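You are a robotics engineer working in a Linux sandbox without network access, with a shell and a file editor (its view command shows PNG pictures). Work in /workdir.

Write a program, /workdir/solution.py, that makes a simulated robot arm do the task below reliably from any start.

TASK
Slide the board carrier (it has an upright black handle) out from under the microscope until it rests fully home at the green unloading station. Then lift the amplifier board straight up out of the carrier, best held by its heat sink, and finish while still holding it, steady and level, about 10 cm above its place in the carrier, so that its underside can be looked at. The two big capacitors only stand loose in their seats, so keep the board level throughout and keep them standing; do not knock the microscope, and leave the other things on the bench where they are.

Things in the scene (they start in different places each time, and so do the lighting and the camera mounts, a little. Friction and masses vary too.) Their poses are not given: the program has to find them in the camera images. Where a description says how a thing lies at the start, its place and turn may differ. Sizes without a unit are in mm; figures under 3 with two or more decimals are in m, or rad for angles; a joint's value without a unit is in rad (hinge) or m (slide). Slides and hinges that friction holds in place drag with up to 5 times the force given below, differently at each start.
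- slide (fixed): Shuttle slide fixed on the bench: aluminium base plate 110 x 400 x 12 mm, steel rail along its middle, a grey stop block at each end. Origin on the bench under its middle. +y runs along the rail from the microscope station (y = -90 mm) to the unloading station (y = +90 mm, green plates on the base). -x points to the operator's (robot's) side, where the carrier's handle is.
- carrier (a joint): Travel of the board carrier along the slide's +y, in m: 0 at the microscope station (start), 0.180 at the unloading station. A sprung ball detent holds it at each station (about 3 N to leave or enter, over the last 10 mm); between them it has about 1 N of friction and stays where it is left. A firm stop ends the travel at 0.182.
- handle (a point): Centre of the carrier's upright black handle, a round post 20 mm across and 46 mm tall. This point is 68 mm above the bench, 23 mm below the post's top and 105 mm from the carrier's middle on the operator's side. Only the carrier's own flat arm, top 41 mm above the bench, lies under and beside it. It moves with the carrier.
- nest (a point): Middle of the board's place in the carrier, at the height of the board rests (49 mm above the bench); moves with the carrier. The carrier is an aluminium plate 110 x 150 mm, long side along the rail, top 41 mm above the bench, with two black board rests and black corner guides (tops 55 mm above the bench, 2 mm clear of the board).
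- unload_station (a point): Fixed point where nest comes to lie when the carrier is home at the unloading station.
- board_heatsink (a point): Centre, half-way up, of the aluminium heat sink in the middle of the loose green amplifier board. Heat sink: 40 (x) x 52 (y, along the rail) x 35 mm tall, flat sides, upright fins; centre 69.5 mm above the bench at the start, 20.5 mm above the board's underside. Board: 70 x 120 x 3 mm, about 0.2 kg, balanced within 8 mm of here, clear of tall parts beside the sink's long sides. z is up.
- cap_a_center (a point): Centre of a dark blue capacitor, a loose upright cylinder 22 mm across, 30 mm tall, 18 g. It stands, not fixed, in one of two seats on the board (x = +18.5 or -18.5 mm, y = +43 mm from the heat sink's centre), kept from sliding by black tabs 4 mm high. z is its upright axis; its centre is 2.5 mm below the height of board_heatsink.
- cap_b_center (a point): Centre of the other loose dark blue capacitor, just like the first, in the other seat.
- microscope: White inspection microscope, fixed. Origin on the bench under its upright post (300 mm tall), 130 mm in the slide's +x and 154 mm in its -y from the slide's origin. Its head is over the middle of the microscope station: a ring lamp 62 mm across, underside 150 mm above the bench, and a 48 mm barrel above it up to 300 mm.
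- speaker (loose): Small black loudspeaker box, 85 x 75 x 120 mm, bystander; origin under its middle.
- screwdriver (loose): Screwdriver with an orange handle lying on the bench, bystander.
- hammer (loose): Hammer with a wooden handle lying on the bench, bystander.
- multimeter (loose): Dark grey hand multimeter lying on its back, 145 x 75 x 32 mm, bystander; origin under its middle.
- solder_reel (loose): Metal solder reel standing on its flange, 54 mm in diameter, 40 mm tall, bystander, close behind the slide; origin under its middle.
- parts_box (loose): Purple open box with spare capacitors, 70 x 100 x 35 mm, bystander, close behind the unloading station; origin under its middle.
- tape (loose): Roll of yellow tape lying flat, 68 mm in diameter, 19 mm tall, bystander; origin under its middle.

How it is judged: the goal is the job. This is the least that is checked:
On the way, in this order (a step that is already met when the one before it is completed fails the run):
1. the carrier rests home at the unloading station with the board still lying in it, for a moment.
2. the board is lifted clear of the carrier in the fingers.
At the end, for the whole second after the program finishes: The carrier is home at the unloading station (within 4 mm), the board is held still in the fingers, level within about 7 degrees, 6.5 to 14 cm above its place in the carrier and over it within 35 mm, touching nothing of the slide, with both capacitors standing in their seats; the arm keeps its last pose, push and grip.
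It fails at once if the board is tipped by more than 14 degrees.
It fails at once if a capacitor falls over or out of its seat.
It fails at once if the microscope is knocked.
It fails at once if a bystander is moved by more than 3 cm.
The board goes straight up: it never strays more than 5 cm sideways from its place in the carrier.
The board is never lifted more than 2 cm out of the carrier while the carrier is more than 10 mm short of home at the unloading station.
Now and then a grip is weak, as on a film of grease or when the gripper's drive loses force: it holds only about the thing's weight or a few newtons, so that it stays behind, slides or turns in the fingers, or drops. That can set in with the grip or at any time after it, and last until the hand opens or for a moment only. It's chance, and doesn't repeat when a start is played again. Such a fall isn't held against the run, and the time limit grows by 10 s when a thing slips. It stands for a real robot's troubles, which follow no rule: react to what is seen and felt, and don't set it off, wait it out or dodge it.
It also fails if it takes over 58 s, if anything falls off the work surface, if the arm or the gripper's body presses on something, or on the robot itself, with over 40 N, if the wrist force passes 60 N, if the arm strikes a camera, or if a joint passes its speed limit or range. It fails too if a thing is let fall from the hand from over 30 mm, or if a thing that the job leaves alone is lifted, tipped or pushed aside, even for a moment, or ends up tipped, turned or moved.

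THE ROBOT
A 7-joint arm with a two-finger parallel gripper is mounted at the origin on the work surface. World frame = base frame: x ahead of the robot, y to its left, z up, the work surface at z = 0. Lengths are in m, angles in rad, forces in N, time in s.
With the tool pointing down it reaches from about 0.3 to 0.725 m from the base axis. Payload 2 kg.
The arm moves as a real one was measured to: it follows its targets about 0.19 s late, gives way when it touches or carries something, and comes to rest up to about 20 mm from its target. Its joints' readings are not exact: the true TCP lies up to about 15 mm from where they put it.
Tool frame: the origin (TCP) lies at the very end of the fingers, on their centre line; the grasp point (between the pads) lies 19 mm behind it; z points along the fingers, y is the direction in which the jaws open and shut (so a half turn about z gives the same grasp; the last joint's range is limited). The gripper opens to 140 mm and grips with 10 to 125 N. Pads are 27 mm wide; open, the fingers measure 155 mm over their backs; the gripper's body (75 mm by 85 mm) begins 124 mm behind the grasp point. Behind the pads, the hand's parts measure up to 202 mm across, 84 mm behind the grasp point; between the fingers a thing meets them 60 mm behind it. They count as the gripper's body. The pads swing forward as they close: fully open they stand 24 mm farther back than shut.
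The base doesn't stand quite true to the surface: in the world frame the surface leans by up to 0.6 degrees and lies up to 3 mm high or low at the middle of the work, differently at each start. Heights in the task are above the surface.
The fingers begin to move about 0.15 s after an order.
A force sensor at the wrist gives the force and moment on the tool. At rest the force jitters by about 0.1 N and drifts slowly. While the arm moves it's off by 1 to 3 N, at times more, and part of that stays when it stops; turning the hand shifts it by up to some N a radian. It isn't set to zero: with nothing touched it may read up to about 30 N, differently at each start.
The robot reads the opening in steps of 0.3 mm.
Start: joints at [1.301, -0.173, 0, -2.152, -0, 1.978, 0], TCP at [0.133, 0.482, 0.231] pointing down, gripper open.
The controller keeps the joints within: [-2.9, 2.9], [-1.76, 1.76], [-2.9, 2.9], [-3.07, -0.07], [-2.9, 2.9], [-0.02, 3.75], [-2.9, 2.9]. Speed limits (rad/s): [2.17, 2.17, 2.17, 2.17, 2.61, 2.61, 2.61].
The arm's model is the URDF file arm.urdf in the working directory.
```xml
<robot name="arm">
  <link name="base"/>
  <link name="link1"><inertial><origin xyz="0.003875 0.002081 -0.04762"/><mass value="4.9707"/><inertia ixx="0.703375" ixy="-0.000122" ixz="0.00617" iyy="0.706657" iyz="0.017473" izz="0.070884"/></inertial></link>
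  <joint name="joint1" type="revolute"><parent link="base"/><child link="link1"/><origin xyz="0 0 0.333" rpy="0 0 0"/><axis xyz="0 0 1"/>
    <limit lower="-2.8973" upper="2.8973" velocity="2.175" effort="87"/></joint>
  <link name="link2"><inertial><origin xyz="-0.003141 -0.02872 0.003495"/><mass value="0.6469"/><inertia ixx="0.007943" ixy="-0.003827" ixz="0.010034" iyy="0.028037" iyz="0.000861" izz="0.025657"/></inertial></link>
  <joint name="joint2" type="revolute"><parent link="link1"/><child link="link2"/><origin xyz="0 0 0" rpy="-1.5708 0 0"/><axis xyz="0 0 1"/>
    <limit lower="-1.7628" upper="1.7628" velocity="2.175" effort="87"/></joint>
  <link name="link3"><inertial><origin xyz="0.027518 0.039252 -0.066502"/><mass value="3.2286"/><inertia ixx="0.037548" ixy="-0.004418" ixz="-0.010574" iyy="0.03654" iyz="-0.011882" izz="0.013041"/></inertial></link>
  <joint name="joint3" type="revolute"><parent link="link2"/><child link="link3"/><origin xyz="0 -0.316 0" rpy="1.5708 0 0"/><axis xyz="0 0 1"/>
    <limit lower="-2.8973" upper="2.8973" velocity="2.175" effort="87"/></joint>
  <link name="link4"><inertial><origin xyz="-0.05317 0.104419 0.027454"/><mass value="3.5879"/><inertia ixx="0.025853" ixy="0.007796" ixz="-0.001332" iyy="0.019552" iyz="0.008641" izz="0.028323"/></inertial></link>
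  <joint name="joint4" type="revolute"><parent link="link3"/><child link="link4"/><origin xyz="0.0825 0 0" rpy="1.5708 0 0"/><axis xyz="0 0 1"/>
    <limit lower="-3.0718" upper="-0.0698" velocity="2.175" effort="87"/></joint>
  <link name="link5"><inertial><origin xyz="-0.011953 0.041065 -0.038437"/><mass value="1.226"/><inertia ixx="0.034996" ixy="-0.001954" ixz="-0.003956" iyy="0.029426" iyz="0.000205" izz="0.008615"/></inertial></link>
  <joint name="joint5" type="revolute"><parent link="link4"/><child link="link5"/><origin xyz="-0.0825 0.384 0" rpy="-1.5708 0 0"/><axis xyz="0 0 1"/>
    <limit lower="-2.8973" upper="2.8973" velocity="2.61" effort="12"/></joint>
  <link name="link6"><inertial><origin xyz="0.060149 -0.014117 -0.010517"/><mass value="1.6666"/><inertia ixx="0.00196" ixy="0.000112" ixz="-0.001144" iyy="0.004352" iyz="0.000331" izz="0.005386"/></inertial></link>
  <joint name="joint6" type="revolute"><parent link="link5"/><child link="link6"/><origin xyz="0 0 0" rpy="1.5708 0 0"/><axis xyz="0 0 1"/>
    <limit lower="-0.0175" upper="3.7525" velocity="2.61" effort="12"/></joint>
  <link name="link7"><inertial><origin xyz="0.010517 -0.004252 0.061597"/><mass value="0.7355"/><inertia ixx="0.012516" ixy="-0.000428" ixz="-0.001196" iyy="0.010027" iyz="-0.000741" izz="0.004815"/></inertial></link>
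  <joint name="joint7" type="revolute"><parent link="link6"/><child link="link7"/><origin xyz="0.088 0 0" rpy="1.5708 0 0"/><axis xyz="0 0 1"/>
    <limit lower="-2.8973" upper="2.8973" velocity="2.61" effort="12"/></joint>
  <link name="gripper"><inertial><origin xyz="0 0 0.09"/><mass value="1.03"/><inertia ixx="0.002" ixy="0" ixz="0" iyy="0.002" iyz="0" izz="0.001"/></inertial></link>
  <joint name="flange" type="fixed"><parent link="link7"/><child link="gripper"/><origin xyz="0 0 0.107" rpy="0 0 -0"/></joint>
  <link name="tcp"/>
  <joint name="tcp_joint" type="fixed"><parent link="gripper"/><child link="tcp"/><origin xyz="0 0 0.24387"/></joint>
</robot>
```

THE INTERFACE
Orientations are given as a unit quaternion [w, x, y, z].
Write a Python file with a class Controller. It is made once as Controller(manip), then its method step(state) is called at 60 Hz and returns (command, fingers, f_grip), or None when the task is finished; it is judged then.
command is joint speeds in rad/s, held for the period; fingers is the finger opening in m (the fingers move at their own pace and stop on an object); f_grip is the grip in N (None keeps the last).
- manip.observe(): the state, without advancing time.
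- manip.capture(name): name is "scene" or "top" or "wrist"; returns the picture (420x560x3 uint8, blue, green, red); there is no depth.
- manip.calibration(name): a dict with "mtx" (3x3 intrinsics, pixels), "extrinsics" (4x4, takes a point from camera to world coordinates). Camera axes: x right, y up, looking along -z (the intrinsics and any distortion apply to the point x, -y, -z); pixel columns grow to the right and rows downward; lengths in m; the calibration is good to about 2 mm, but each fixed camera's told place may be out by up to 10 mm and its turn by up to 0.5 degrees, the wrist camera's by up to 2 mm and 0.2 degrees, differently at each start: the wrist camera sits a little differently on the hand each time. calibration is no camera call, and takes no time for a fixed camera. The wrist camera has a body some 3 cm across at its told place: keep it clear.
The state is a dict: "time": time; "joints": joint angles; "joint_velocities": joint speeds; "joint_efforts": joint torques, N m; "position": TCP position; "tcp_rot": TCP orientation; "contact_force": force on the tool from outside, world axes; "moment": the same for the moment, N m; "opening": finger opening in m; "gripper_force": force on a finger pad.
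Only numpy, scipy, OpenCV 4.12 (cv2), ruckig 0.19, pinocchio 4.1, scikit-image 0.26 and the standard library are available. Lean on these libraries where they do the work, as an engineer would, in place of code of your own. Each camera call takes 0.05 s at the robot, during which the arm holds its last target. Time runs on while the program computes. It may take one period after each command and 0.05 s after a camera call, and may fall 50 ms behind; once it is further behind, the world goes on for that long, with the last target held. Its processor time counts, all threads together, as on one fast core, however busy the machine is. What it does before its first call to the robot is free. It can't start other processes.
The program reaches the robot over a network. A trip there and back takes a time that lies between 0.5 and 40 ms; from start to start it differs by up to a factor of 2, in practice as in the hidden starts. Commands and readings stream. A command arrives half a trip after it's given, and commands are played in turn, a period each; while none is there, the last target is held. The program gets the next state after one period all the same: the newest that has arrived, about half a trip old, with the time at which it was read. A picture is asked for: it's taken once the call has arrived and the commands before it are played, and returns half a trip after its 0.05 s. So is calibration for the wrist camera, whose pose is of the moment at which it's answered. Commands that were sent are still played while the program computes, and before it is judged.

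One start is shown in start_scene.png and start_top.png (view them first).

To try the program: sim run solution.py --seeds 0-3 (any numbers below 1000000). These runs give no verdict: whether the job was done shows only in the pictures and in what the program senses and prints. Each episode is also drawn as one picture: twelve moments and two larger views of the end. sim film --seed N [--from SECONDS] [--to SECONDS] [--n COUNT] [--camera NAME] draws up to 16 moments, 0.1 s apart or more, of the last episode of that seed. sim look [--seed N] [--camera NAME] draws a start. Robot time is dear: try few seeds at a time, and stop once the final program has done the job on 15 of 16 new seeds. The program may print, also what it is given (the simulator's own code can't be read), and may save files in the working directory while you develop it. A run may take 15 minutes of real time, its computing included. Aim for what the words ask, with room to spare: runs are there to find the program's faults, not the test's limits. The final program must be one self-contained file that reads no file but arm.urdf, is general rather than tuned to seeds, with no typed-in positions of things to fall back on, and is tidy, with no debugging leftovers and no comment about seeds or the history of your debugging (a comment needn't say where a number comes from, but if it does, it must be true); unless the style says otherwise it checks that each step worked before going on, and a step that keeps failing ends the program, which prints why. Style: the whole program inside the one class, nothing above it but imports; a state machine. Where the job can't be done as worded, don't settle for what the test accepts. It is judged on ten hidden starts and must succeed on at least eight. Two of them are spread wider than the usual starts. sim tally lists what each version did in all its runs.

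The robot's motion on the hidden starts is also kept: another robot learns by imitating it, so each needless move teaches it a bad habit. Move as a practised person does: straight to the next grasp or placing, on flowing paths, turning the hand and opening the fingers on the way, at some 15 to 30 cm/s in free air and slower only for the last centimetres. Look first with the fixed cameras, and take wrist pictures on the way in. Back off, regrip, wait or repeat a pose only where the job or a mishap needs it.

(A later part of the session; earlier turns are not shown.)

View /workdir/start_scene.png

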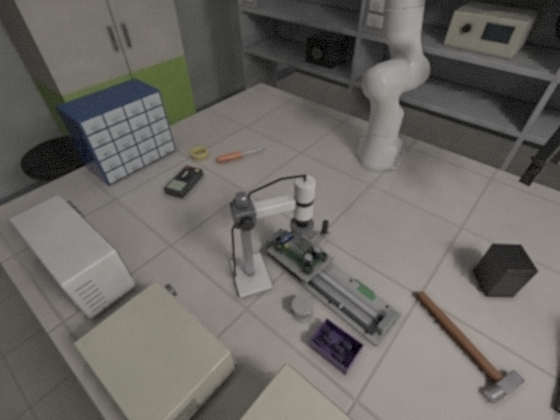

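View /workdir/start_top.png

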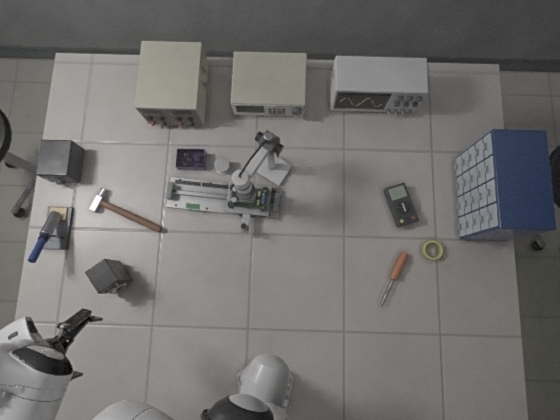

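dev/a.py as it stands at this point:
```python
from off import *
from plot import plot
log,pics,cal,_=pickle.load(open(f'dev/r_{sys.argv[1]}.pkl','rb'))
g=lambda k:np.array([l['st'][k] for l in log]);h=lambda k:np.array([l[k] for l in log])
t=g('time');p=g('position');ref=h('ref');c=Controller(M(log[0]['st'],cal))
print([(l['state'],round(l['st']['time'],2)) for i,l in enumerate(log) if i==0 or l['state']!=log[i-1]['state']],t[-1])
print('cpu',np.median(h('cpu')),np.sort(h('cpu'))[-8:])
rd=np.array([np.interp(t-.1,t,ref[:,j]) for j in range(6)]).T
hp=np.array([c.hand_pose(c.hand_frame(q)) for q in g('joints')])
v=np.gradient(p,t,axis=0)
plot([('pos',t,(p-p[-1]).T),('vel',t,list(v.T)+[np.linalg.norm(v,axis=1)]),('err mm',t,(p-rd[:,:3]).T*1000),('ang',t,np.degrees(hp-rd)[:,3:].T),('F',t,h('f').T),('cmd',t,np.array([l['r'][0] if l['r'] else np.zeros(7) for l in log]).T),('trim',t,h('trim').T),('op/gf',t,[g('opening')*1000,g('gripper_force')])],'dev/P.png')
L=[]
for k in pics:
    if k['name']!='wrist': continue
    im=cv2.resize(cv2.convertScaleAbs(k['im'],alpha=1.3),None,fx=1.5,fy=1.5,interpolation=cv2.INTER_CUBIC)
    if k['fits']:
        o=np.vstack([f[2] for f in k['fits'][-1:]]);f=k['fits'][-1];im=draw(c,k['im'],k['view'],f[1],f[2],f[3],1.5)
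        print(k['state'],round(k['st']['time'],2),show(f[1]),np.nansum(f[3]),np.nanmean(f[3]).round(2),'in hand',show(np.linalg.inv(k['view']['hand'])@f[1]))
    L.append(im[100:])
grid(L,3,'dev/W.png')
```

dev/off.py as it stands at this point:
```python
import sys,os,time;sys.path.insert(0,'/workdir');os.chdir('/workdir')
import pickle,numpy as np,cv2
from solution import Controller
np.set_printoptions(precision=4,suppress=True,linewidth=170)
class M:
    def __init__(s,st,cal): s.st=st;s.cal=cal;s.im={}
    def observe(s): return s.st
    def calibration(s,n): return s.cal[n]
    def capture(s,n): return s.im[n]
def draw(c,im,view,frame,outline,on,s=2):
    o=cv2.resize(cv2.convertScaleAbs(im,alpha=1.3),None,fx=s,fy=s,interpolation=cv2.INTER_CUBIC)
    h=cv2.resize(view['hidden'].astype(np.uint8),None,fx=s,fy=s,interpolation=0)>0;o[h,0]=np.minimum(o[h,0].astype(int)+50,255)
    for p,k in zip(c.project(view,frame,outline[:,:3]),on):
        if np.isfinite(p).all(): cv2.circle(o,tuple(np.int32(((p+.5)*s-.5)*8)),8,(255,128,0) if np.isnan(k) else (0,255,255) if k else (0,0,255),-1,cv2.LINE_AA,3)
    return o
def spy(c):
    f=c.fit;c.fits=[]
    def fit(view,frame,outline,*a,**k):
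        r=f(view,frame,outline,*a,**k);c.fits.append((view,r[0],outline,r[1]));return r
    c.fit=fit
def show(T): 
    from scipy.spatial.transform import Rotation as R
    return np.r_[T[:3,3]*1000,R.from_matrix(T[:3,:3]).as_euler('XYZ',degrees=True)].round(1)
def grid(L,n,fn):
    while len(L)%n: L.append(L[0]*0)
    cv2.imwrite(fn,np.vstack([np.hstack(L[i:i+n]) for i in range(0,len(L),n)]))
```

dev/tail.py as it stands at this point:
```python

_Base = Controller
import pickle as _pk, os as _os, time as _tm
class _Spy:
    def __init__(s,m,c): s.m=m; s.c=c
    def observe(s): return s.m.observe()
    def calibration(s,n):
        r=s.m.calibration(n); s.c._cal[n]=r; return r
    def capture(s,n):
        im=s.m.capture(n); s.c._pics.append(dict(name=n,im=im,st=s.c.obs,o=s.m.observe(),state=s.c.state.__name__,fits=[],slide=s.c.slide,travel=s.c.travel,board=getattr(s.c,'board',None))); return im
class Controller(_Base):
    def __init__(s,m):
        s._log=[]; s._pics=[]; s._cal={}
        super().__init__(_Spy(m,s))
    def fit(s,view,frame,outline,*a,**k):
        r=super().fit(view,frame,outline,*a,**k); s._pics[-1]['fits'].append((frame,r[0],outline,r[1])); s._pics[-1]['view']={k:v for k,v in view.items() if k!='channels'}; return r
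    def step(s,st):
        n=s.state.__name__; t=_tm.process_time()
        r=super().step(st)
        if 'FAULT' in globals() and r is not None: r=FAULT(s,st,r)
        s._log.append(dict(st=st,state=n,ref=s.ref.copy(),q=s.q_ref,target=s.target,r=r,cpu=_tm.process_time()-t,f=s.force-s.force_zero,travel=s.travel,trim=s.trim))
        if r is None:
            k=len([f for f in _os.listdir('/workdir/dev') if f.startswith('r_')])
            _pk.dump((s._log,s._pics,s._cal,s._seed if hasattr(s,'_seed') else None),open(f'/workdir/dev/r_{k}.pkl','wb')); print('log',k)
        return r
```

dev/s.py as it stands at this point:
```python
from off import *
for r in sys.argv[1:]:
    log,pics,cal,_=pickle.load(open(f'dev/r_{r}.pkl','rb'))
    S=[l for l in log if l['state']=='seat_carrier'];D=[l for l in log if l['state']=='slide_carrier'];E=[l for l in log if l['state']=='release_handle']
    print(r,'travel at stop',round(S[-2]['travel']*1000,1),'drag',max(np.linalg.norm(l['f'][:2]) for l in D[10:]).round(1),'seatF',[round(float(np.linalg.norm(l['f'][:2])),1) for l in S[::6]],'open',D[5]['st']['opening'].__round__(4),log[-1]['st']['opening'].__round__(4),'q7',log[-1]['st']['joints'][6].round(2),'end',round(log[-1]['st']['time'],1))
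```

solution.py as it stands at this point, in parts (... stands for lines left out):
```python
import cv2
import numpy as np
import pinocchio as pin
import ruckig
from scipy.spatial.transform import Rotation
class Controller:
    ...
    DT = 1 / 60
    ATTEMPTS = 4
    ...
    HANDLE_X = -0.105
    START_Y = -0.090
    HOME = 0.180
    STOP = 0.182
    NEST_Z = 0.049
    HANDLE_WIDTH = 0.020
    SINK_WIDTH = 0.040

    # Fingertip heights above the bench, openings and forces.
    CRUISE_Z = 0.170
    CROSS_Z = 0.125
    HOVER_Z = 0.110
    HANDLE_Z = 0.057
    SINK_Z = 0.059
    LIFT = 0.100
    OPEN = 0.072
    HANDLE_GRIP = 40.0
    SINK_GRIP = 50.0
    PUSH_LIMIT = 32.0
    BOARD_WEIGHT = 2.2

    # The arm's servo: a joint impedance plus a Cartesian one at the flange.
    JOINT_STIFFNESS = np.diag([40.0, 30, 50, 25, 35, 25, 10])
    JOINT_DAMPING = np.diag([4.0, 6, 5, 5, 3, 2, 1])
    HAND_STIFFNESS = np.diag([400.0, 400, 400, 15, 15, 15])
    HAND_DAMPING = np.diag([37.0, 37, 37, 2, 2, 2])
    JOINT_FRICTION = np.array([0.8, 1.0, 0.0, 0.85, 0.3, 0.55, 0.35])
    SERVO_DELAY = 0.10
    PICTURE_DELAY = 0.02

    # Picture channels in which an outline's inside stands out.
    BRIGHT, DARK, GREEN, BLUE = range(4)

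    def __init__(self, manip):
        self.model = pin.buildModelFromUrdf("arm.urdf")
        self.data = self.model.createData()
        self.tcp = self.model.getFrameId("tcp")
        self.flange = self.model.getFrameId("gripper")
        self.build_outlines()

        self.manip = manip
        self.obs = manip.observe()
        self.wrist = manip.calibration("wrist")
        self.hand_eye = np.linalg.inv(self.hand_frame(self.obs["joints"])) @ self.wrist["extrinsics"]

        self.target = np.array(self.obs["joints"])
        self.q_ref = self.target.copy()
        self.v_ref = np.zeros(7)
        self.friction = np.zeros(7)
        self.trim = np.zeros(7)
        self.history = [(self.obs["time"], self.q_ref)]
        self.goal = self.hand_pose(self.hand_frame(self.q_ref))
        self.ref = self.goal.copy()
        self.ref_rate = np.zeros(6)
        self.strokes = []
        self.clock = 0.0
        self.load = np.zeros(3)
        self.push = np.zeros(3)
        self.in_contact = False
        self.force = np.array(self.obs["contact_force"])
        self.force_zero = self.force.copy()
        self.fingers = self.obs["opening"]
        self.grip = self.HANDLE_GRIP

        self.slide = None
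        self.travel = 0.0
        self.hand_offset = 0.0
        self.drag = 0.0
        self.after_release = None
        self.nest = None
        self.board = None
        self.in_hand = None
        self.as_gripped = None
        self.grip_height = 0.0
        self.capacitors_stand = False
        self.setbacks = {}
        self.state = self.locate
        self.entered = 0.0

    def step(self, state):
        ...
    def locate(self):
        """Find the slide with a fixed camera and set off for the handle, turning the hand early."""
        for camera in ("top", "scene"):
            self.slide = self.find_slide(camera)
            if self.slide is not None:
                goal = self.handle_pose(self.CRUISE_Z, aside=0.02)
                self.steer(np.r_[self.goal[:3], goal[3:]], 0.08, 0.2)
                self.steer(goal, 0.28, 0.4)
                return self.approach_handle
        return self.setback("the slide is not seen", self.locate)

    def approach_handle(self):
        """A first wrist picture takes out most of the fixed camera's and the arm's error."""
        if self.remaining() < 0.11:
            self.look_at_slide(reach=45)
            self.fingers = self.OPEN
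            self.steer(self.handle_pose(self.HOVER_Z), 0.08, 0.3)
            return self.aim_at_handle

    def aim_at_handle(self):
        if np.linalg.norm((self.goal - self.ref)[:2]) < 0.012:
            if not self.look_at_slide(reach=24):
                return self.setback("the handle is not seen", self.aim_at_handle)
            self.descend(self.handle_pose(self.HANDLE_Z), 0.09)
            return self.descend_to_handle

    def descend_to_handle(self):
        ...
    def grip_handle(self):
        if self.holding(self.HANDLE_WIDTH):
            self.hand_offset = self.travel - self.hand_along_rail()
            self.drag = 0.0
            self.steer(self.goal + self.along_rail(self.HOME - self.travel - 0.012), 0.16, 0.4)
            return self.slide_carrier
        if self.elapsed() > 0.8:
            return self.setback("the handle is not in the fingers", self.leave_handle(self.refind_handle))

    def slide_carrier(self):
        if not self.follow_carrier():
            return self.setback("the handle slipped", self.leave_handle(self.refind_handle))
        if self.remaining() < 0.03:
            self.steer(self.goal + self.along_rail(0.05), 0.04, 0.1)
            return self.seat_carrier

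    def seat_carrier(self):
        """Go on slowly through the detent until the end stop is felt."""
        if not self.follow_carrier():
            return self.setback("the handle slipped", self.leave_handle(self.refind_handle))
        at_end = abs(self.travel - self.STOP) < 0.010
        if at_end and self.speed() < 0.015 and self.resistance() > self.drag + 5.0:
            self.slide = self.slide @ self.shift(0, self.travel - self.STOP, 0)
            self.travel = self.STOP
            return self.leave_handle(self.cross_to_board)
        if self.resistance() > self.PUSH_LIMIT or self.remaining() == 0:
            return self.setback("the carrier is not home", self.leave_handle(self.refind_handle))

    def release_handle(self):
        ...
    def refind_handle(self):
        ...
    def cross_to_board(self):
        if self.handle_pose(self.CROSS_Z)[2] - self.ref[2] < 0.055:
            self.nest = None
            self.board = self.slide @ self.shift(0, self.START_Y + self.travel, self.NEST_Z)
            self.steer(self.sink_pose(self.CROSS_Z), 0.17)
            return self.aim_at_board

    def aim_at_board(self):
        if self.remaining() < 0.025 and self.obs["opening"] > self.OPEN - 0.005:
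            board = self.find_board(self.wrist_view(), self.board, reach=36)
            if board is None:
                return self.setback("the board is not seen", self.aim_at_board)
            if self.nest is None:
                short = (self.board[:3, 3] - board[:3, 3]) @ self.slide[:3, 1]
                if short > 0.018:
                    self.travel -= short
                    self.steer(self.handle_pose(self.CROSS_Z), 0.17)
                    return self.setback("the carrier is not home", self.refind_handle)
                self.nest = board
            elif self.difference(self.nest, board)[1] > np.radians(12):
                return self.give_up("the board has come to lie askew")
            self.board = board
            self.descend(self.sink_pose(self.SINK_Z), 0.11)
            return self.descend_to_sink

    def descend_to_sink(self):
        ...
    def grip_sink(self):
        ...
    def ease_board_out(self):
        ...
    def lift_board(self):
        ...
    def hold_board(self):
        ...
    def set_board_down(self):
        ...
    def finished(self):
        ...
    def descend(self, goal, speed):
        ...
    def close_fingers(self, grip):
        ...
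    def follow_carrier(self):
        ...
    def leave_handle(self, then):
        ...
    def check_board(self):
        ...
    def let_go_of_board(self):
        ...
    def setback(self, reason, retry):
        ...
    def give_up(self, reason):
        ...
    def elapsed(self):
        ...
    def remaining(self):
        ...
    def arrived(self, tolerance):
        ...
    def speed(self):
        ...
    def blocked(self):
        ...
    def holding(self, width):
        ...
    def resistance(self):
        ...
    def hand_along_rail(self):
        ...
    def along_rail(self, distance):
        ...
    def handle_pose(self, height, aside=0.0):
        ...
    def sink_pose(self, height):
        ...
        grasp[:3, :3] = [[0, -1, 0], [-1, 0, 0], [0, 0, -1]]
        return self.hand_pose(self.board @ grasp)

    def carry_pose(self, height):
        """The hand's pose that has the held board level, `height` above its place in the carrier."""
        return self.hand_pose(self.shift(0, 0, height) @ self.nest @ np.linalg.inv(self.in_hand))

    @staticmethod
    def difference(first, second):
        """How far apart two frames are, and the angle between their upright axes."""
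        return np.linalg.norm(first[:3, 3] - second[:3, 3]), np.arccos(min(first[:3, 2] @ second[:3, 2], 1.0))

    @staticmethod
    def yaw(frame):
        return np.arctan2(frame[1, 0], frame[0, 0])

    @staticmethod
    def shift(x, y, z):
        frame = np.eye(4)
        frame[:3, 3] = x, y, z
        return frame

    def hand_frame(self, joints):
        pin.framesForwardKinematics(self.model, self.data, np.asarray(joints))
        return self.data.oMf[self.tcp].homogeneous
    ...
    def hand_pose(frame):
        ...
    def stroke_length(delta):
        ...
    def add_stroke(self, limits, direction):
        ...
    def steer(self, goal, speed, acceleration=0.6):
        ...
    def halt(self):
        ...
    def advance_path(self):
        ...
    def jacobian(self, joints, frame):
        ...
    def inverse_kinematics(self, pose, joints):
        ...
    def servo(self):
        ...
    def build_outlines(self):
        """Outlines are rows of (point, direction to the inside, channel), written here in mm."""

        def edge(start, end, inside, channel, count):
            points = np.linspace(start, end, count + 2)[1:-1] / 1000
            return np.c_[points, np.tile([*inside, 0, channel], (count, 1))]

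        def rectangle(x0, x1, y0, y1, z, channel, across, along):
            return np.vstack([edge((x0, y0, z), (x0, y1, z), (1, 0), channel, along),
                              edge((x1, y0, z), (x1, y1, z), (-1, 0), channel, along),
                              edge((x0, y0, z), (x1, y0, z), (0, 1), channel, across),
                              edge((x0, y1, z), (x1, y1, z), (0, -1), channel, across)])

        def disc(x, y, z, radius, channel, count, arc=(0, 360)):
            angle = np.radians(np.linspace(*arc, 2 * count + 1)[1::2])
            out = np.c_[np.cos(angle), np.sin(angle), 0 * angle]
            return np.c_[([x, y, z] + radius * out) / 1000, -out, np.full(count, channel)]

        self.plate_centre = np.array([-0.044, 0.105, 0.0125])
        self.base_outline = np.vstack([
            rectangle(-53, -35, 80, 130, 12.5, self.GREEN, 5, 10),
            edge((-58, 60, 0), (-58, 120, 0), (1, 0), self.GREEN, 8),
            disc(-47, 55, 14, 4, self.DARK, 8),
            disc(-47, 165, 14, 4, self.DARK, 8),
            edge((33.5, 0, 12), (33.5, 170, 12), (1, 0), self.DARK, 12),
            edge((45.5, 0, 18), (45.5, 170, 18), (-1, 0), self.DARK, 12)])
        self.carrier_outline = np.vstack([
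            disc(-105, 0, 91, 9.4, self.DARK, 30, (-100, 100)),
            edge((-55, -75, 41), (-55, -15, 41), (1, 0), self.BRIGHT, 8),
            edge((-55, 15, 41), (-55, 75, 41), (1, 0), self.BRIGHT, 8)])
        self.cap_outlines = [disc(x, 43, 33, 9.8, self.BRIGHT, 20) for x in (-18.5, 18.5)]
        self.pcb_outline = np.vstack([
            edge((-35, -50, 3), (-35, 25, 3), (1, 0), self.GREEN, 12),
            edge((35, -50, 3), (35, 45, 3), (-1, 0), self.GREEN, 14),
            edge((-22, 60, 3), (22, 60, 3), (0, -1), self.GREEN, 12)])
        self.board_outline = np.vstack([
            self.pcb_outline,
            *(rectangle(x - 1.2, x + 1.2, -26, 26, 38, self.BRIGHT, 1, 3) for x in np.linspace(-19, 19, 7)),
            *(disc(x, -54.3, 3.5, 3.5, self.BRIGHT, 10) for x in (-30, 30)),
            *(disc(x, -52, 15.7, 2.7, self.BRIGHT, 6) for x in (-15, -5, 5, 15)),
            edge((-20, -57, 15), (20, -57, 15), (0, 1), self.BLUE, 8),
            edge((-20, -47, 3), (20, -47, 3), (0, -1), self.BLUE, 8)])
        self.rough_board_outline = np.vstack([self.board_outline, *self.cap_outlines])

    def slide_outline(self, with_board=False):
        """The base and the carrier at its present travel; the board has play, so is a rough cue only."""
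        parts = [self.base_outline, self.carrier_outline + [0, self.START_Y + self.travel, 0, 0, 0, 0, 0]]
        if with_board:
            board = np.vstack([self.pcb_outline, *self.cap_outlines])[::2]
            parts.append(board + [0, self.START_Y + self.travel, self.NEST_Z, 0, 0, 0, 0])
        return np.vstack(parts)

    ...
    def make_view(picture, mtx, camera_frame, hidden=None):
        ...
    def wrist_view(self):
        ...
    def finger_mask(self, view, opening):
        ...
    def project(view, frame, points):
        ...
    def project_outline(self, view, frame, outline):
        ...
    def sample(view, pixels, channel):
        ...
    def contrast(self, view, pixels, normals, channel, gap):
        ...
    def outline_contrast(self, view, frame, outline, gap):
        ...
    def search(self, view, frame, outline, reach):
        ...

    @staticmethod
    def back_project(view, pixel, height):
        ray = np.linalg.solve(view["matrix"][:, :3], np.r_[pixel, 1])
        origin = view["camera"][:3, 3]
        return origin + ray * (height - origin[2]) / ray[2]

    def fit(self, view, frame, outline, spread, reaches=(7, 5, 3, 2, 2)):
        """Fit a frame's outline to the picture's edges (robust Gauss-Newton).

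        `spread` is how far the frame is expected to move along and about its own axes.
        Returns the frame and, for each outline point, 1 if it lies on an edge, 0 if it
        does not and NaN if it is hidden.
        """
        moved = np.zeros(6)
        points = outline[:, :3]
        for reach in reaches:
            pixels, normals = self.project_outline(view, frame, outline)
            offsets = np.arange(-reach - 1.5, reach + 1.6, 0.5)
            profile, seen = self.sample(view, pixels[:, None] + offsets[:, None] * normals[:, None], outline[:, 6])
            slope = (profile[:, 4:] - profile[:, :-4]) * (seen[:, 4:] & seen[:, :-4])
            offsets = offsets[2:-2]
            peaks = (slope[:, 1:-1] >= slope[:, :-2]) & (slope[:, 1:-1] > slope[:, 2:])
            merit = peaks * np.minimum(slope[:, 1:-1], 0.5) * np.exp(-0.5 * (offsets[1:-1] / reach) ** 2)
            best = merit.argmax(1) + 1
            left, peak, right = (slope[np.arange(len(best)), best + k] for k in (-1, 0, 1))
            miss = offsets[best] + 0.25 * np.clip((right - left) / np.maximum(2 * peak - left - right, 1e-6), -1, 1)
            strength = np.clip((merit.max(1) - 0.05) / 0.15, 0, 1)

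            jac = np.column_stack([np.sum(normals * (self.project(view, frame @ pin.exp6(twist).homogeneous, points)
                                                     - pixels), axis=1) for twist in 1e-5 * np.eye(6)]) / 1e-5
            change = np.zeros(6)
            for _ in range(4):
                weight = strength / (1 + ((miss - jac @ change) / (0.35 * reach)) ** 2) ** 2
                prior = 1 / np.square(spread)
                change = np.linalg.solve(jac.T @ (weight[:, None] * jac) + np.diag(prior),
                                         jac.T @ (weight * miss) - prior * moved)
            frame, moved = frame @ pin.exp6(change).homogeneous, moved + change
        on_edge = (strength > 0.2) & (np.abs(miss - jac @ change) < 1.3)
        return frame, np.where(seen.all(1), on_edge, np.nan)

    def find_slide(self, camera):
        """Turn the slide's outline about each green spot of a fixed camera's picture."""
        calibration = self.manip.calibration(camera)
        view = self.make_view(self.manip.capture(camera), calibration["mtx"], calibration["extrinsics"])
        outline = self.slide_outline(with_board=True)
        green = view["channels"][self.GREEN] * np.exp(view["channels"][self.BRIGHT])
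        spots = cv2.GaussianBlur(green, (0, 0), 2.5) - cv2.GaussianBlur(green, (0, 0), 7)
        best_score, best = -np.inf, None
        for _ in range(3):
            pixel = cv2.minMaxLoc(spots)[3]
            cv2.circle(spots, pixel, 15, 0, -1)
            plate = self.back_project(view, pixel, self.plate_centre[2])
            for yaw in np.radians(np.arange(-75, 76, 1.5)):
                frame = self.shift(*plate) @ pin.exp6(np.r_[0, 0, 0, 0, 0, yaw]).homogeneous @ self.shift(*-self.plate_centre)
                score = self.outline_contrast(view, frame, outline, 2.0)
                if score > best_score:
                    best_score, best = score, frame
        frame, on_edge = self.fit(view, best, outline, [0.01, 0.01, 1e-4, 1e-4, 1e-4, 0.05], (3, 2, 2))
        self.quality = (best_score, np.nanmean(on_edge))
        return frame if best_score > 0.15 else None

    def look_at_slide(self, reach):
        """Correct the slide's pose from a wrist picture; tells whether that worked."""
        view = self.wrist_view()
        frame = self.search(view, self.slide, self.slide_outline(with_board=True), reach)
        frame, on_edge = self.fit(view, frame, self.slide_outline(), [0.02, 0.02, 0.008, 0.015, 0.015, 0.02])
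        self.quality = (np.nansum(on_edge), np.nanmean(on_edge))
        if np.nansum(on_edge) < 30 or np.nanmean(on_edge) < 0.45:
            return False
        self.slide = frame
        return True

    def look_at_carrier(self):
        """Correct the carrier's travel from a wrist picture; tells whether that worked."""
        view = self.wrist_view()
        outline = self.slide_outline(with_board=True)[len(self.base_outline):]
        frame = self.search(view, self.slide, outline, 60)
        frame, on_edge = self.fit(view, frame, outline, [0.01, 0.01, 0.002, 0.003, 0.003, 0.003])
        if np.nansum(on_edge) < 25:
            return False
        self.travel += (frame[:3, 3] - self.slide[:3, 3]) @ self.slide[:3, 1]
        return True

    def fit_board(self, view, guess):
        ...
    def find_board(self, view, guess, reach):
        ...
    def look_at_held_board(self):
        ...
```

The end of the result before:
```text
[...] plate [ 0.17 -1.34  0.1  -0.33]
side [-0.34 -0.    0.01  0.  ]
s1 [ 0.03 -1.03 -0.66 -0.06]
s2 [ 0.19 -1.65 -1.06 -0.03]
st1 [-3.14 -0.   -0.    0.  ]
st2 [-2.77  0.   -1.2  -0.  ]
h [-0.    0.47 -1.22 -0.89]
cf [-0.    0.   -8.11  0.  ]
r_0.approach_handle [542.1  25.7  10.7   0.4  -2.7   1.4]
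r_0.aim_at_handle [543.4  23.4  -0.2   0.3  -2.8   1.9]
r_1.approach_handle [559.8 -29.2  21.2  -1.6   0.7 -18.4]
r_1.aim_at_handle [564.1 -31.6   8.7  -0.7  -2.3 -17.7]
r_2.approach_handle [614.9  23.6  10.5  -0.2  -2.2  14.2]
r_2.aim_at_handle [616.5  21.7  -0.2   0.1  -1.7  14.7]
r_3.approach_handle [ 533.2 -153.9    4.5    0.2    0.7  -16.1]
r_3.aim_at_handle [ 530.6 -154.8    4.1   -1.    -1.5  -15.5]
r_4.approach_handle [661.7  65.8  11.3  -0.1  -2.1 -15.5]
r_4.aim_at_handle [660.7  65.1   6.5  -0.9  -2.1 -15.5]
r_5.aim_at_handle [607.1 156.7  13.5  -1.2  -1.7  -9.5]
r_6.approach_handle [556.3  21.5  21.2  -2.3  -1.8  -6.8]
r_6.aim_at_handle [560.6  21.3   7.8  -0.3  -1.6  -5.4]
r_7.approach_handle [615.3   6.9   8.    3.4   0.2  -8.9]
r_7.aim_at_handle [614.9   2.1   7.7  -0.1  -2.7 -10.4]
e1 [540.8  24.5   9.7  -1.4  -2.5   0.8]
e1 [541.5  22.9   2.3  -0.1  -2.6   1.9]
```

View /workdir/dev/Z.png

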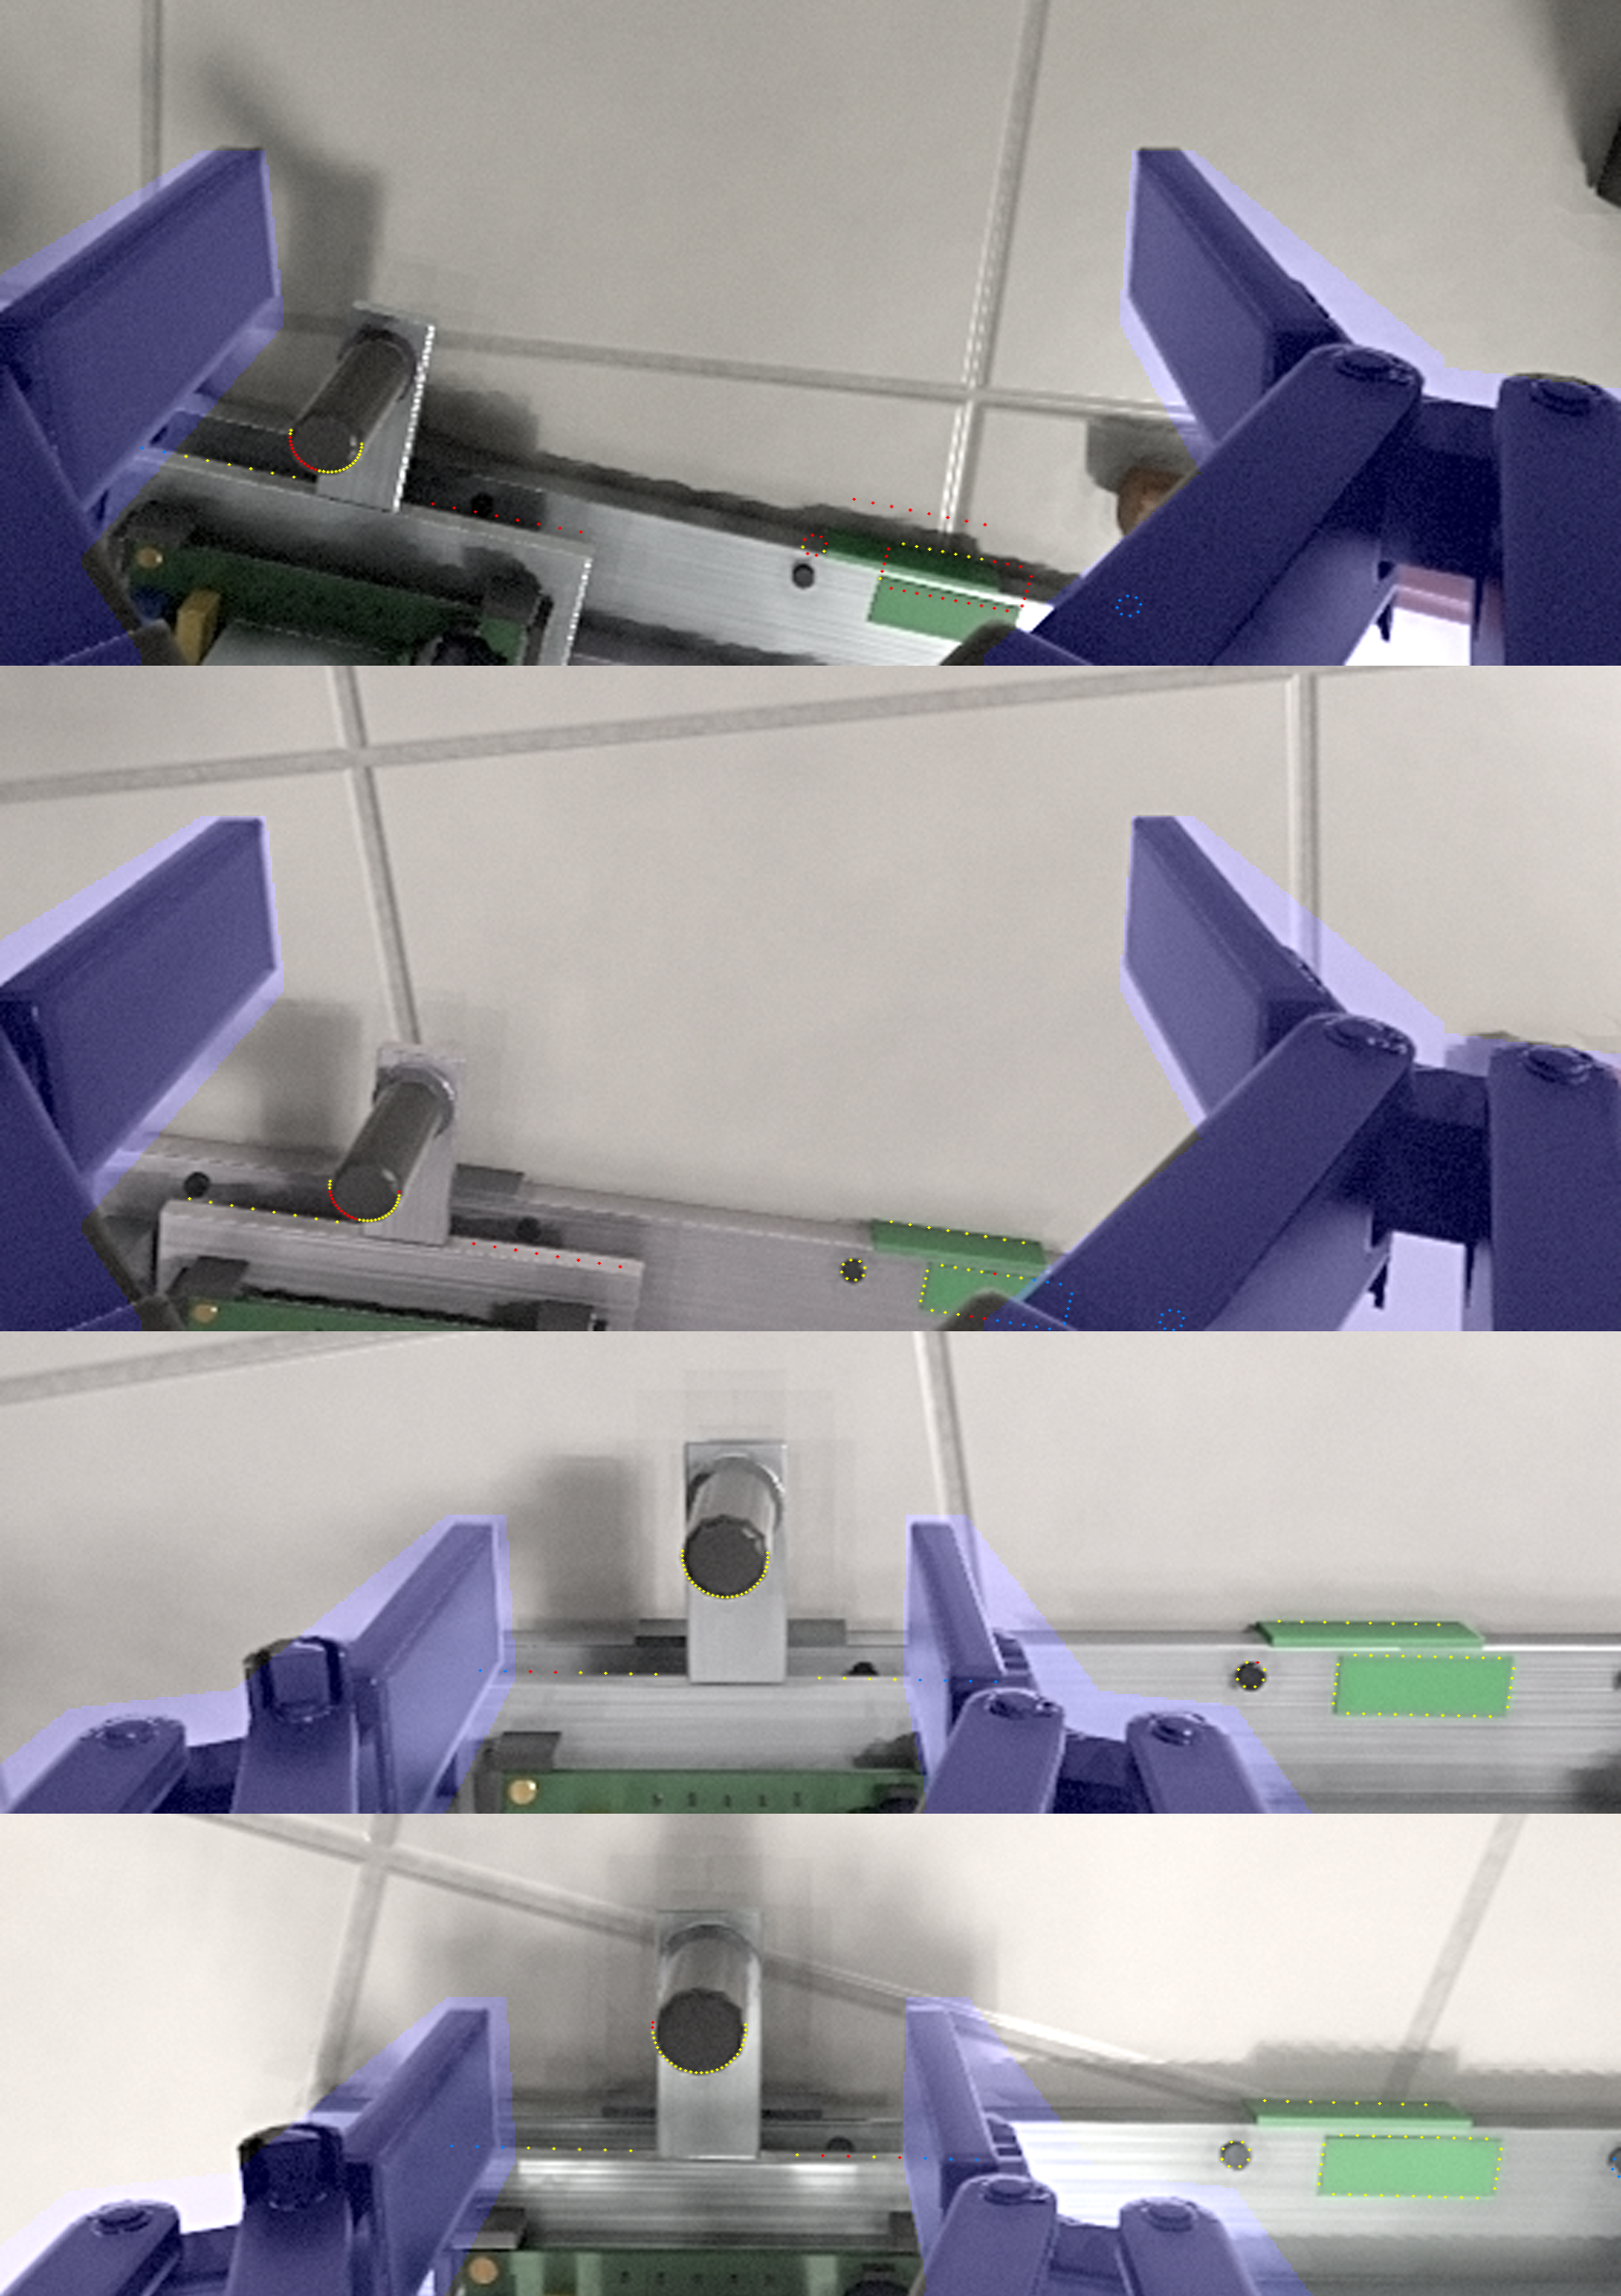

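```bash
cd /workdir; python - <<'E'
s=open('solution.py').read()
def rep(a,b,n=1):
    global s
    assert s.count(a)==n,a
    s=s.replace(a,b)
rep("HANDLE_Z = 0.057","HANDLE_Z = 0.060")
rep("at_end = abs(self.travel - self.STOP) < 0.010\n        if at_end and self.speed() < 0.015 and self.resistance() > self.drag + 5.0:",
    "stalled = self.speed() < 0.015 and self.resistance() > max(self.drag + 5.0, self.STOP_FORCE)\n        if stalled and self.travel > self.HOME - 0.006:")
rep("    PUSH_LIMIT","    STOP_FORCE = 12.0\n    PUSH_LIMIT")
rep("            self.drag = 0.0\n","")
rep("self.HOME - self.travel - 0.012","max(self.HOME - self.travel - 0.004, 0)")
rep("self.along_rail(0.05), 0.04, 0.1","self.along_rail(0.05), 0.035, 0.1")
rep("self.look_at_slide(reach=45)","self.look_at_slide()")
rep("self.look_at_slide(reach=24)","self.look_at_slide()")
a=s.index("        self.base_outline = np");b=s.index("        self.cap_outlines =")
s=s[:a]+'''        self.base_outline = np.vstack([
            rectangle(-53, -35, 80, 130, 12.5, self.GREEN, 6, 10),
            edge((-58, 60, 0), (-58, 120, 0), (1, 0), self.GREEN, 8),
            *(disc(-47, y, 14, 4, self.DARK, 10) for y in (55, 165))])
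        self.strip_outline = rectangle(32, 44, 0, 170, 15, self.DARK, 0, 12)
        self.carrier_outline = np.vstack([
            disc(-105, 0, 91, 9.3, self.DARK, 30, (-100, 100)),
            edge((-55, -65, 34), (-55, -15, 34), (1, 0), self.BRIGHT, 5),
            edge((-55, 15, 34), (-55, 65, 34), (1, 0), self.BRIGHT, 5)])
'''+s[b:]
a=s.index("    def slide_outline");b=s.index("    @staticmethod\n    def make_view")
s=s[:a]+'''    def carrier_outlines(self):
        """A rough outline of the carrier at its present travel, with the loose board, and an exact one."""
        travel = np.r_[0, self.START_Y + self.travel, np.zeros(5)]
        board = np.vstack([self.pcb_outline, *self.cap_outlines])[::2] + np.r_[0, 0, self.NEST_Z, np.zeros(4)]
        return np.vstack([self.carrier_outline, board]) + travel, self.carrier_outline + travel

    def slide_outlines(self):
        rough, exact = self.carrier_outlines()
        return np.vstack([self.base_outline, self.strip_outline, rough]), np.vstack([self.base_outline, exact])

'''+s[b:]
rep("outline = self.slide_outline(with_board=True)\n","outline, _ = self.slide_outlines()\n")
rep('''        self.rough_board_outline = np.vstack([self.board_outline, *self.cap_outlines])
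''','''        self.board_outlines = np.vstack([board, *self.cap_outlines]), board
''')
rep("        self.board_outline = np.vstack([","        board = np.vstack([")
rep('''        self.quality = (best_score, np.nanmean(on_edge))
        return frame if best_score > 0.15 else None
''','''        return frame if best_score > 0.3 else None
''')
rep("frame, on_edge = self.fit(view, best, outline,","frame, _ = self.fit(view, best, outline,")
rep("reaches=(7, 5, 3, 2, 2)","reaches")
rep('''        Returns the frame and, for each outline point, 1 if it lies on an edge, 0 if it
        does not and NaN if it is hidden.
''','''        Returns the frame and the share of the outline's visible points that lie on an edge.
''')
rep('''        return frame, np.where(seen.all(1), on_edge, np.nan)''','''        visible = seen.all(1)
        return frame, np.sum(on_edge & visible) / max(visible.sum(), 0.55 * len(outline))''')
a=s.index("    def look_at_slide")
s=s[:a]+'''    def track(self, view, guess, outlines, spread):
        """Fit a thing's rough outline, which includes parts with play, and then its exact one."""
        frame, _ = self.fit(view, guess, outlines[0], spread, (7, 5, 3))
        return self.fit(view, frame, outlines[1], spread, (4, 2, 2))

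    def find(self, view, guess, outlines, spread, reach):
        """Search around a guess, at other heights and turns too if need be; None if nothing fits."""
        best, best_share = None, 0.5
        for height, turn in ((0, 0), (0.008, 0), (-0.008, 0), (0, 0.04), (0, -0.04), (0.016, 0), (-0.016, 0)):
            start = self.search(view, guess @ self.shift(0, 0, height, turn), outlines[0], reach)
            frame, share = self.track(view, start, outlines, spread)
            if share > best_share:
                best, best_share = frame, share
            if best_share > 0.72:
                break
        return best

    def look_at_slide(self):
        """Correct the slide's pose from a wrist picture; tells whether that worked."""
        frame = self.find(self.wrist_view(), self.slide, self.slide_outlines(), self.SLIDE_SPREAD, reach=48)
        if frame is not None:
            self.slide = frame
        return frame is not None

    def look_at_carrier(self):
        """Correct the carrier's travel from a wrist picture; tells whether that worked."""
        frame = self.find(self.wrist_view(), self.slide, self.carrier_outlines(), self.CARRIER_SPREAD, reach=48)
        if frame is not None:
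            moved = self.slide[:3, :3].T @ (frame[:3, 3] - self.slide[:3, 3])
            self.slide = self.slide @ self.shift(moved[0], 0, 0)
            self.travel += moved[1]
        return frame is not None

    def look_at_held_board(self):
        """Update the board's place in the hand from a wrist picture; tells whether that worked."""
        view = self.wrist_view()
        guess = view["hand"] @ self.in_hand
        board, share = self.track(view, guess, self.board_outlines, self.BOARD_SPREAD)
        if share < 0.6:
            board = self.find(view, guess, self.board_outlines, self.BOARD_SPREAD, reach=16)
        if board is None:
            return False
        self.in_hand = np.linalg.inv(view["hand"]) @ board
        self.capacitors_stand = all(self.outline_contrast(view, board, cap, 3.5) > 0.4 for cap in self.cap_outlines)
        return True
'''
rep("self.find_board(self.wrist_view(), self.board, reach=36)","self.find(self.wrist_view(), self.board, self.board_outlines, self.BOARD_SPREAD, reach=36)")
rep('''    def shift(x, y, z):
        frame = np.eye(4)
''','''    def shift(x, y, z, turn=0.0):
        frame = np.eye(4)
        frame[:2, :2] = [[np.cos(turn), -np.sin(turn)], [np.sin(turn), np.cos(turn)]]
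''')
rep("self.shift(*plate) @ pin.exp6(np.r_[0, 0, 0, 0, 0, yaw]).homogeneous @","self.shift(*plate, yaw) @")
rep('''    # Picture channels''','''    # How far a fit may be expected to move a thing along and about its own axes.
    FIXED_CAMERA_SPREAD = (0.01, 0.01, 1e-4, 1e-4, 1e-4, 0.05)
    SLIDE_SPREAD = (0.02, 0.02, 0.008, 0.01, 0.01, 0.03)
    CARRIER_SPREAD = (0.01, 0.01, 1e-3, 1e-4, 1e-4, 1e-4)
    BOARD_SPREAD = (0.01, 0.01, 0.01, 0.04, 0.04, 0.04)

    # Picture channels''')
rep("[0.01, 0.01, 1e-4, 1e-4, 1e-4, 0.05]","self.FIXED_CAMERA_SPREAD")
open('solution.py','w').write(s)
t=open('dev/tail.py').read().replace("(frame,r[0],outline,r[1])","(frame,r[0],outline,np.full(len(outline),r[1]))");open('dev/tail.py','w').write(t)
E
cat > dev/t8.py <<'E'
from off import *
rng=np.random.default_rng(0)
for r in sys.argv[1:]:
  log,pics,cal,_=pickle.load(open(f'dev/r_{r}.pkl','rb'))
  m=M(log[0]['st'],cal);c=Controller(m);spy(c);m.im={'top':pics[0]['im']};T=c.find_slide('top');print(r,'top',show(T),c.outline_contrast(c.fits[-1][0],T,c.slide_outlines()[0],2))
  for k in pics:
    if k['state'] not in('approach_handle','aim_at_handle','aim_at_board'): continue
    c.obs=k['st'];m.st=k['o'];m.im={'wrist':k['im']};v=c.wrist_view();b=k['state']=='aim_at_board'
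    O,S,re,pt=(c.board_outlines,c.BOARD_SPREAD,36,[0,0,.02,1]) if b else (c.slide_outlines(),c.SLIDE_SPREAD,48,[-.105,-.09,.07,1])
    c.fits=[];t=time.process_time();T=c.find(v,k['board'] if b else k['slide'],O,S,re);t=time.process_time()-t;sh=[round(float(f[3]),2) for f in c.fits[1::2]]
    if T is None: print('  ',k['state'],'none',sh);continue
    E=[]
    for i in range(20):
        a=.02 if k['state']=='approach_handle' else .012
        G=T@c.shift(*rng.uniform(-1,1,4)*[a,a,.012,.04]);R=c.find(v,G,O,S,re);E.append([np.nan]*3 if R is None else ((R-T)@pt)[:3]*1000)
    E=np.array(E);print('  ',k['state'],show(T),(T@pt)[:3].round(4)*1000,sh,round(t,3),'none',np.isnan(E[:,0]).sum(),'max',np.nanmax(abs(E),0).round(1))
E
python dev/t8.py 1 2 3 4 5 6 7
```

```text
1 top [556.3 -16.3   0.    0.   -0.  -17.5] 0.75501704
   approach_handle [563.3 -30.4  12.4   0.2  -0.1 -18.7] [434.8 -82.3  81.9] [0.87] 0.036 none 0 max [1.4 0.9 2. ]
   aim_at_handle [563.3 -32.4   6.5  -0.7  -1.4 -18.3] [433.6 -84.   73.9] [0.91] 0.027 none 0 max [0.9 0.4 1.7]
   aim_at_board [588.7  61.8  54.6  -1.4  -1.  -18.5] [588.3  62.3  74.5] [0.93] 0.03 none 0 max [0.  0.  0.1]
2 top [587.   48.4  -0.   -0.   -0.   15.6] 0.6750738
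   approach_handle [616.8  22.8   3.1   0.1   0.3  14.2] [537.5 -90.3  73.4] [1.0] 0.035 none 0 max [0.5 0.2 0.6]
   aim_at_handle [617.   21.3  -2.1  -0.   -1.7  14.3] [535.5 -91.8  65.7] [1.0] 0.035 none 0 max [0.6 0.2 1.6]
   aim_at_board [586.5 115.4  51.1  -1.5  -0.8  14.5] [586.2 115.9  71.1] [0.85] 0.042 none 0 max [0.1 0.1 0.3]
3 top [ 528.6 -136.2    0.    -0.    -0.   -14.8] 0.7640657
   approach_handle [ 535.  -155.5    1.     0.3    0.4  -16.1] [ 409.7 -213.2   71.6] [0.85] 0.035 none 0 max [2.1 0.8 2.9]
   aim_at_handle [ 532.2 -154.9    0.5   -0.9   -1.8  -15.6] [ 404.7 -212.2   67.5] [1.0] 0.026 none 0 max [0.3 0.1 0.7]
   aim_at_board [554.  -59.8  49.3  -2.   -1.1 -16.3] [553.6 -59.1  69.2] [0.95] 0.029 none 0 max [0.  0.  0.1]
4 top [639.4  81.   -0.   -0.   -0.  -15.3] 0.69646794
   approach_handle [661.1  64.9  10.3  -0.1  -1.6 -15.8] [533.7   7.   76.8] [0.79] 0.028 none 0 max [2.7 1.  5. ]
   aim_at_handle [662.   65.1   2.   -0.4  -2.  -15.7] [534.2   7.5  68.1] [0.98] 0.026 none 0 max [0.5 0.2 1.4]
   aim_at_board [682.6 159.9  50.6  -2.   -1.  -16.4] [682.2 160.6  70.6] [0.92] 0.028 none 0 max [0.  0.  0.1]
5 top [593.1 165.    0.    0.   -0.   -8. ] 0.6508509
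   approach_handle [605.5 158.   14.4   0.5  -0.3  -9.7] [486.6  86.3  83.3] [0.82] 0.027 none 0 max [4.  1.1 5.2]
   aim_at_handle [609.  157.4   8.7  -0.8  -1.7  -9.4] [488.6  86.7  76. ] [0.68, 0.68, 0.66, 0.51, 0.98] 0.125 none 0 max [1.8 0.5 3.8]
   aim_at_board [622.2 256.4  52.1  -1.   -1.6  -9.2] [621.7 256.7  72.1] [0.86] 0.029 none 0 max [0. 0. 0.]
6 top [543.1  32.    0.    0.   -0.   -4.5] 0.6412483
   approach_handle [558.8  21.4  12.    0.4   1.4  -5.9] [446.8 -57.7  84.3] [0.82] 0.036 none 0 max [3.1 0.8 4.8]
   aim_at_handle [562.5  21.7   4.   -0.1  -2.   -5.5] [447.  -57.8  70.2] [0.94] 0.036 none 0 max [0.9 0.1 2.2]
   aim_at_board [566.5 119.1  54.8  -1.5  -1.1  -6.2] [566.1 119.6  74.8] [0.91] 0.04 none 0 max [0.  0.  0.1]
7 top [601.4  14.8   0.    0.   -0.  -10. ] 0.74169517
   approach_handle [610.7   3.8  13.6   0.4   0.4 -11.2] [490.7 -64.6  84. ] [0.87] 0.032 none 0 max [1.5 1.7 4.8]
   aim_at_handle [612.4   0.5   7.8  -0.5  -1.4 -11.5] [489.9 -66.3  75.2] [0.91] 0.026 none 0 max [1.3 0.4 2.6]
   aim_at_board [626.8  98.3  53.6  -1.6  -1.8 -10.5] [626.2  98.9  73.6] [0.9] 0.031 none 0 max [0.  0.  0.1]
```

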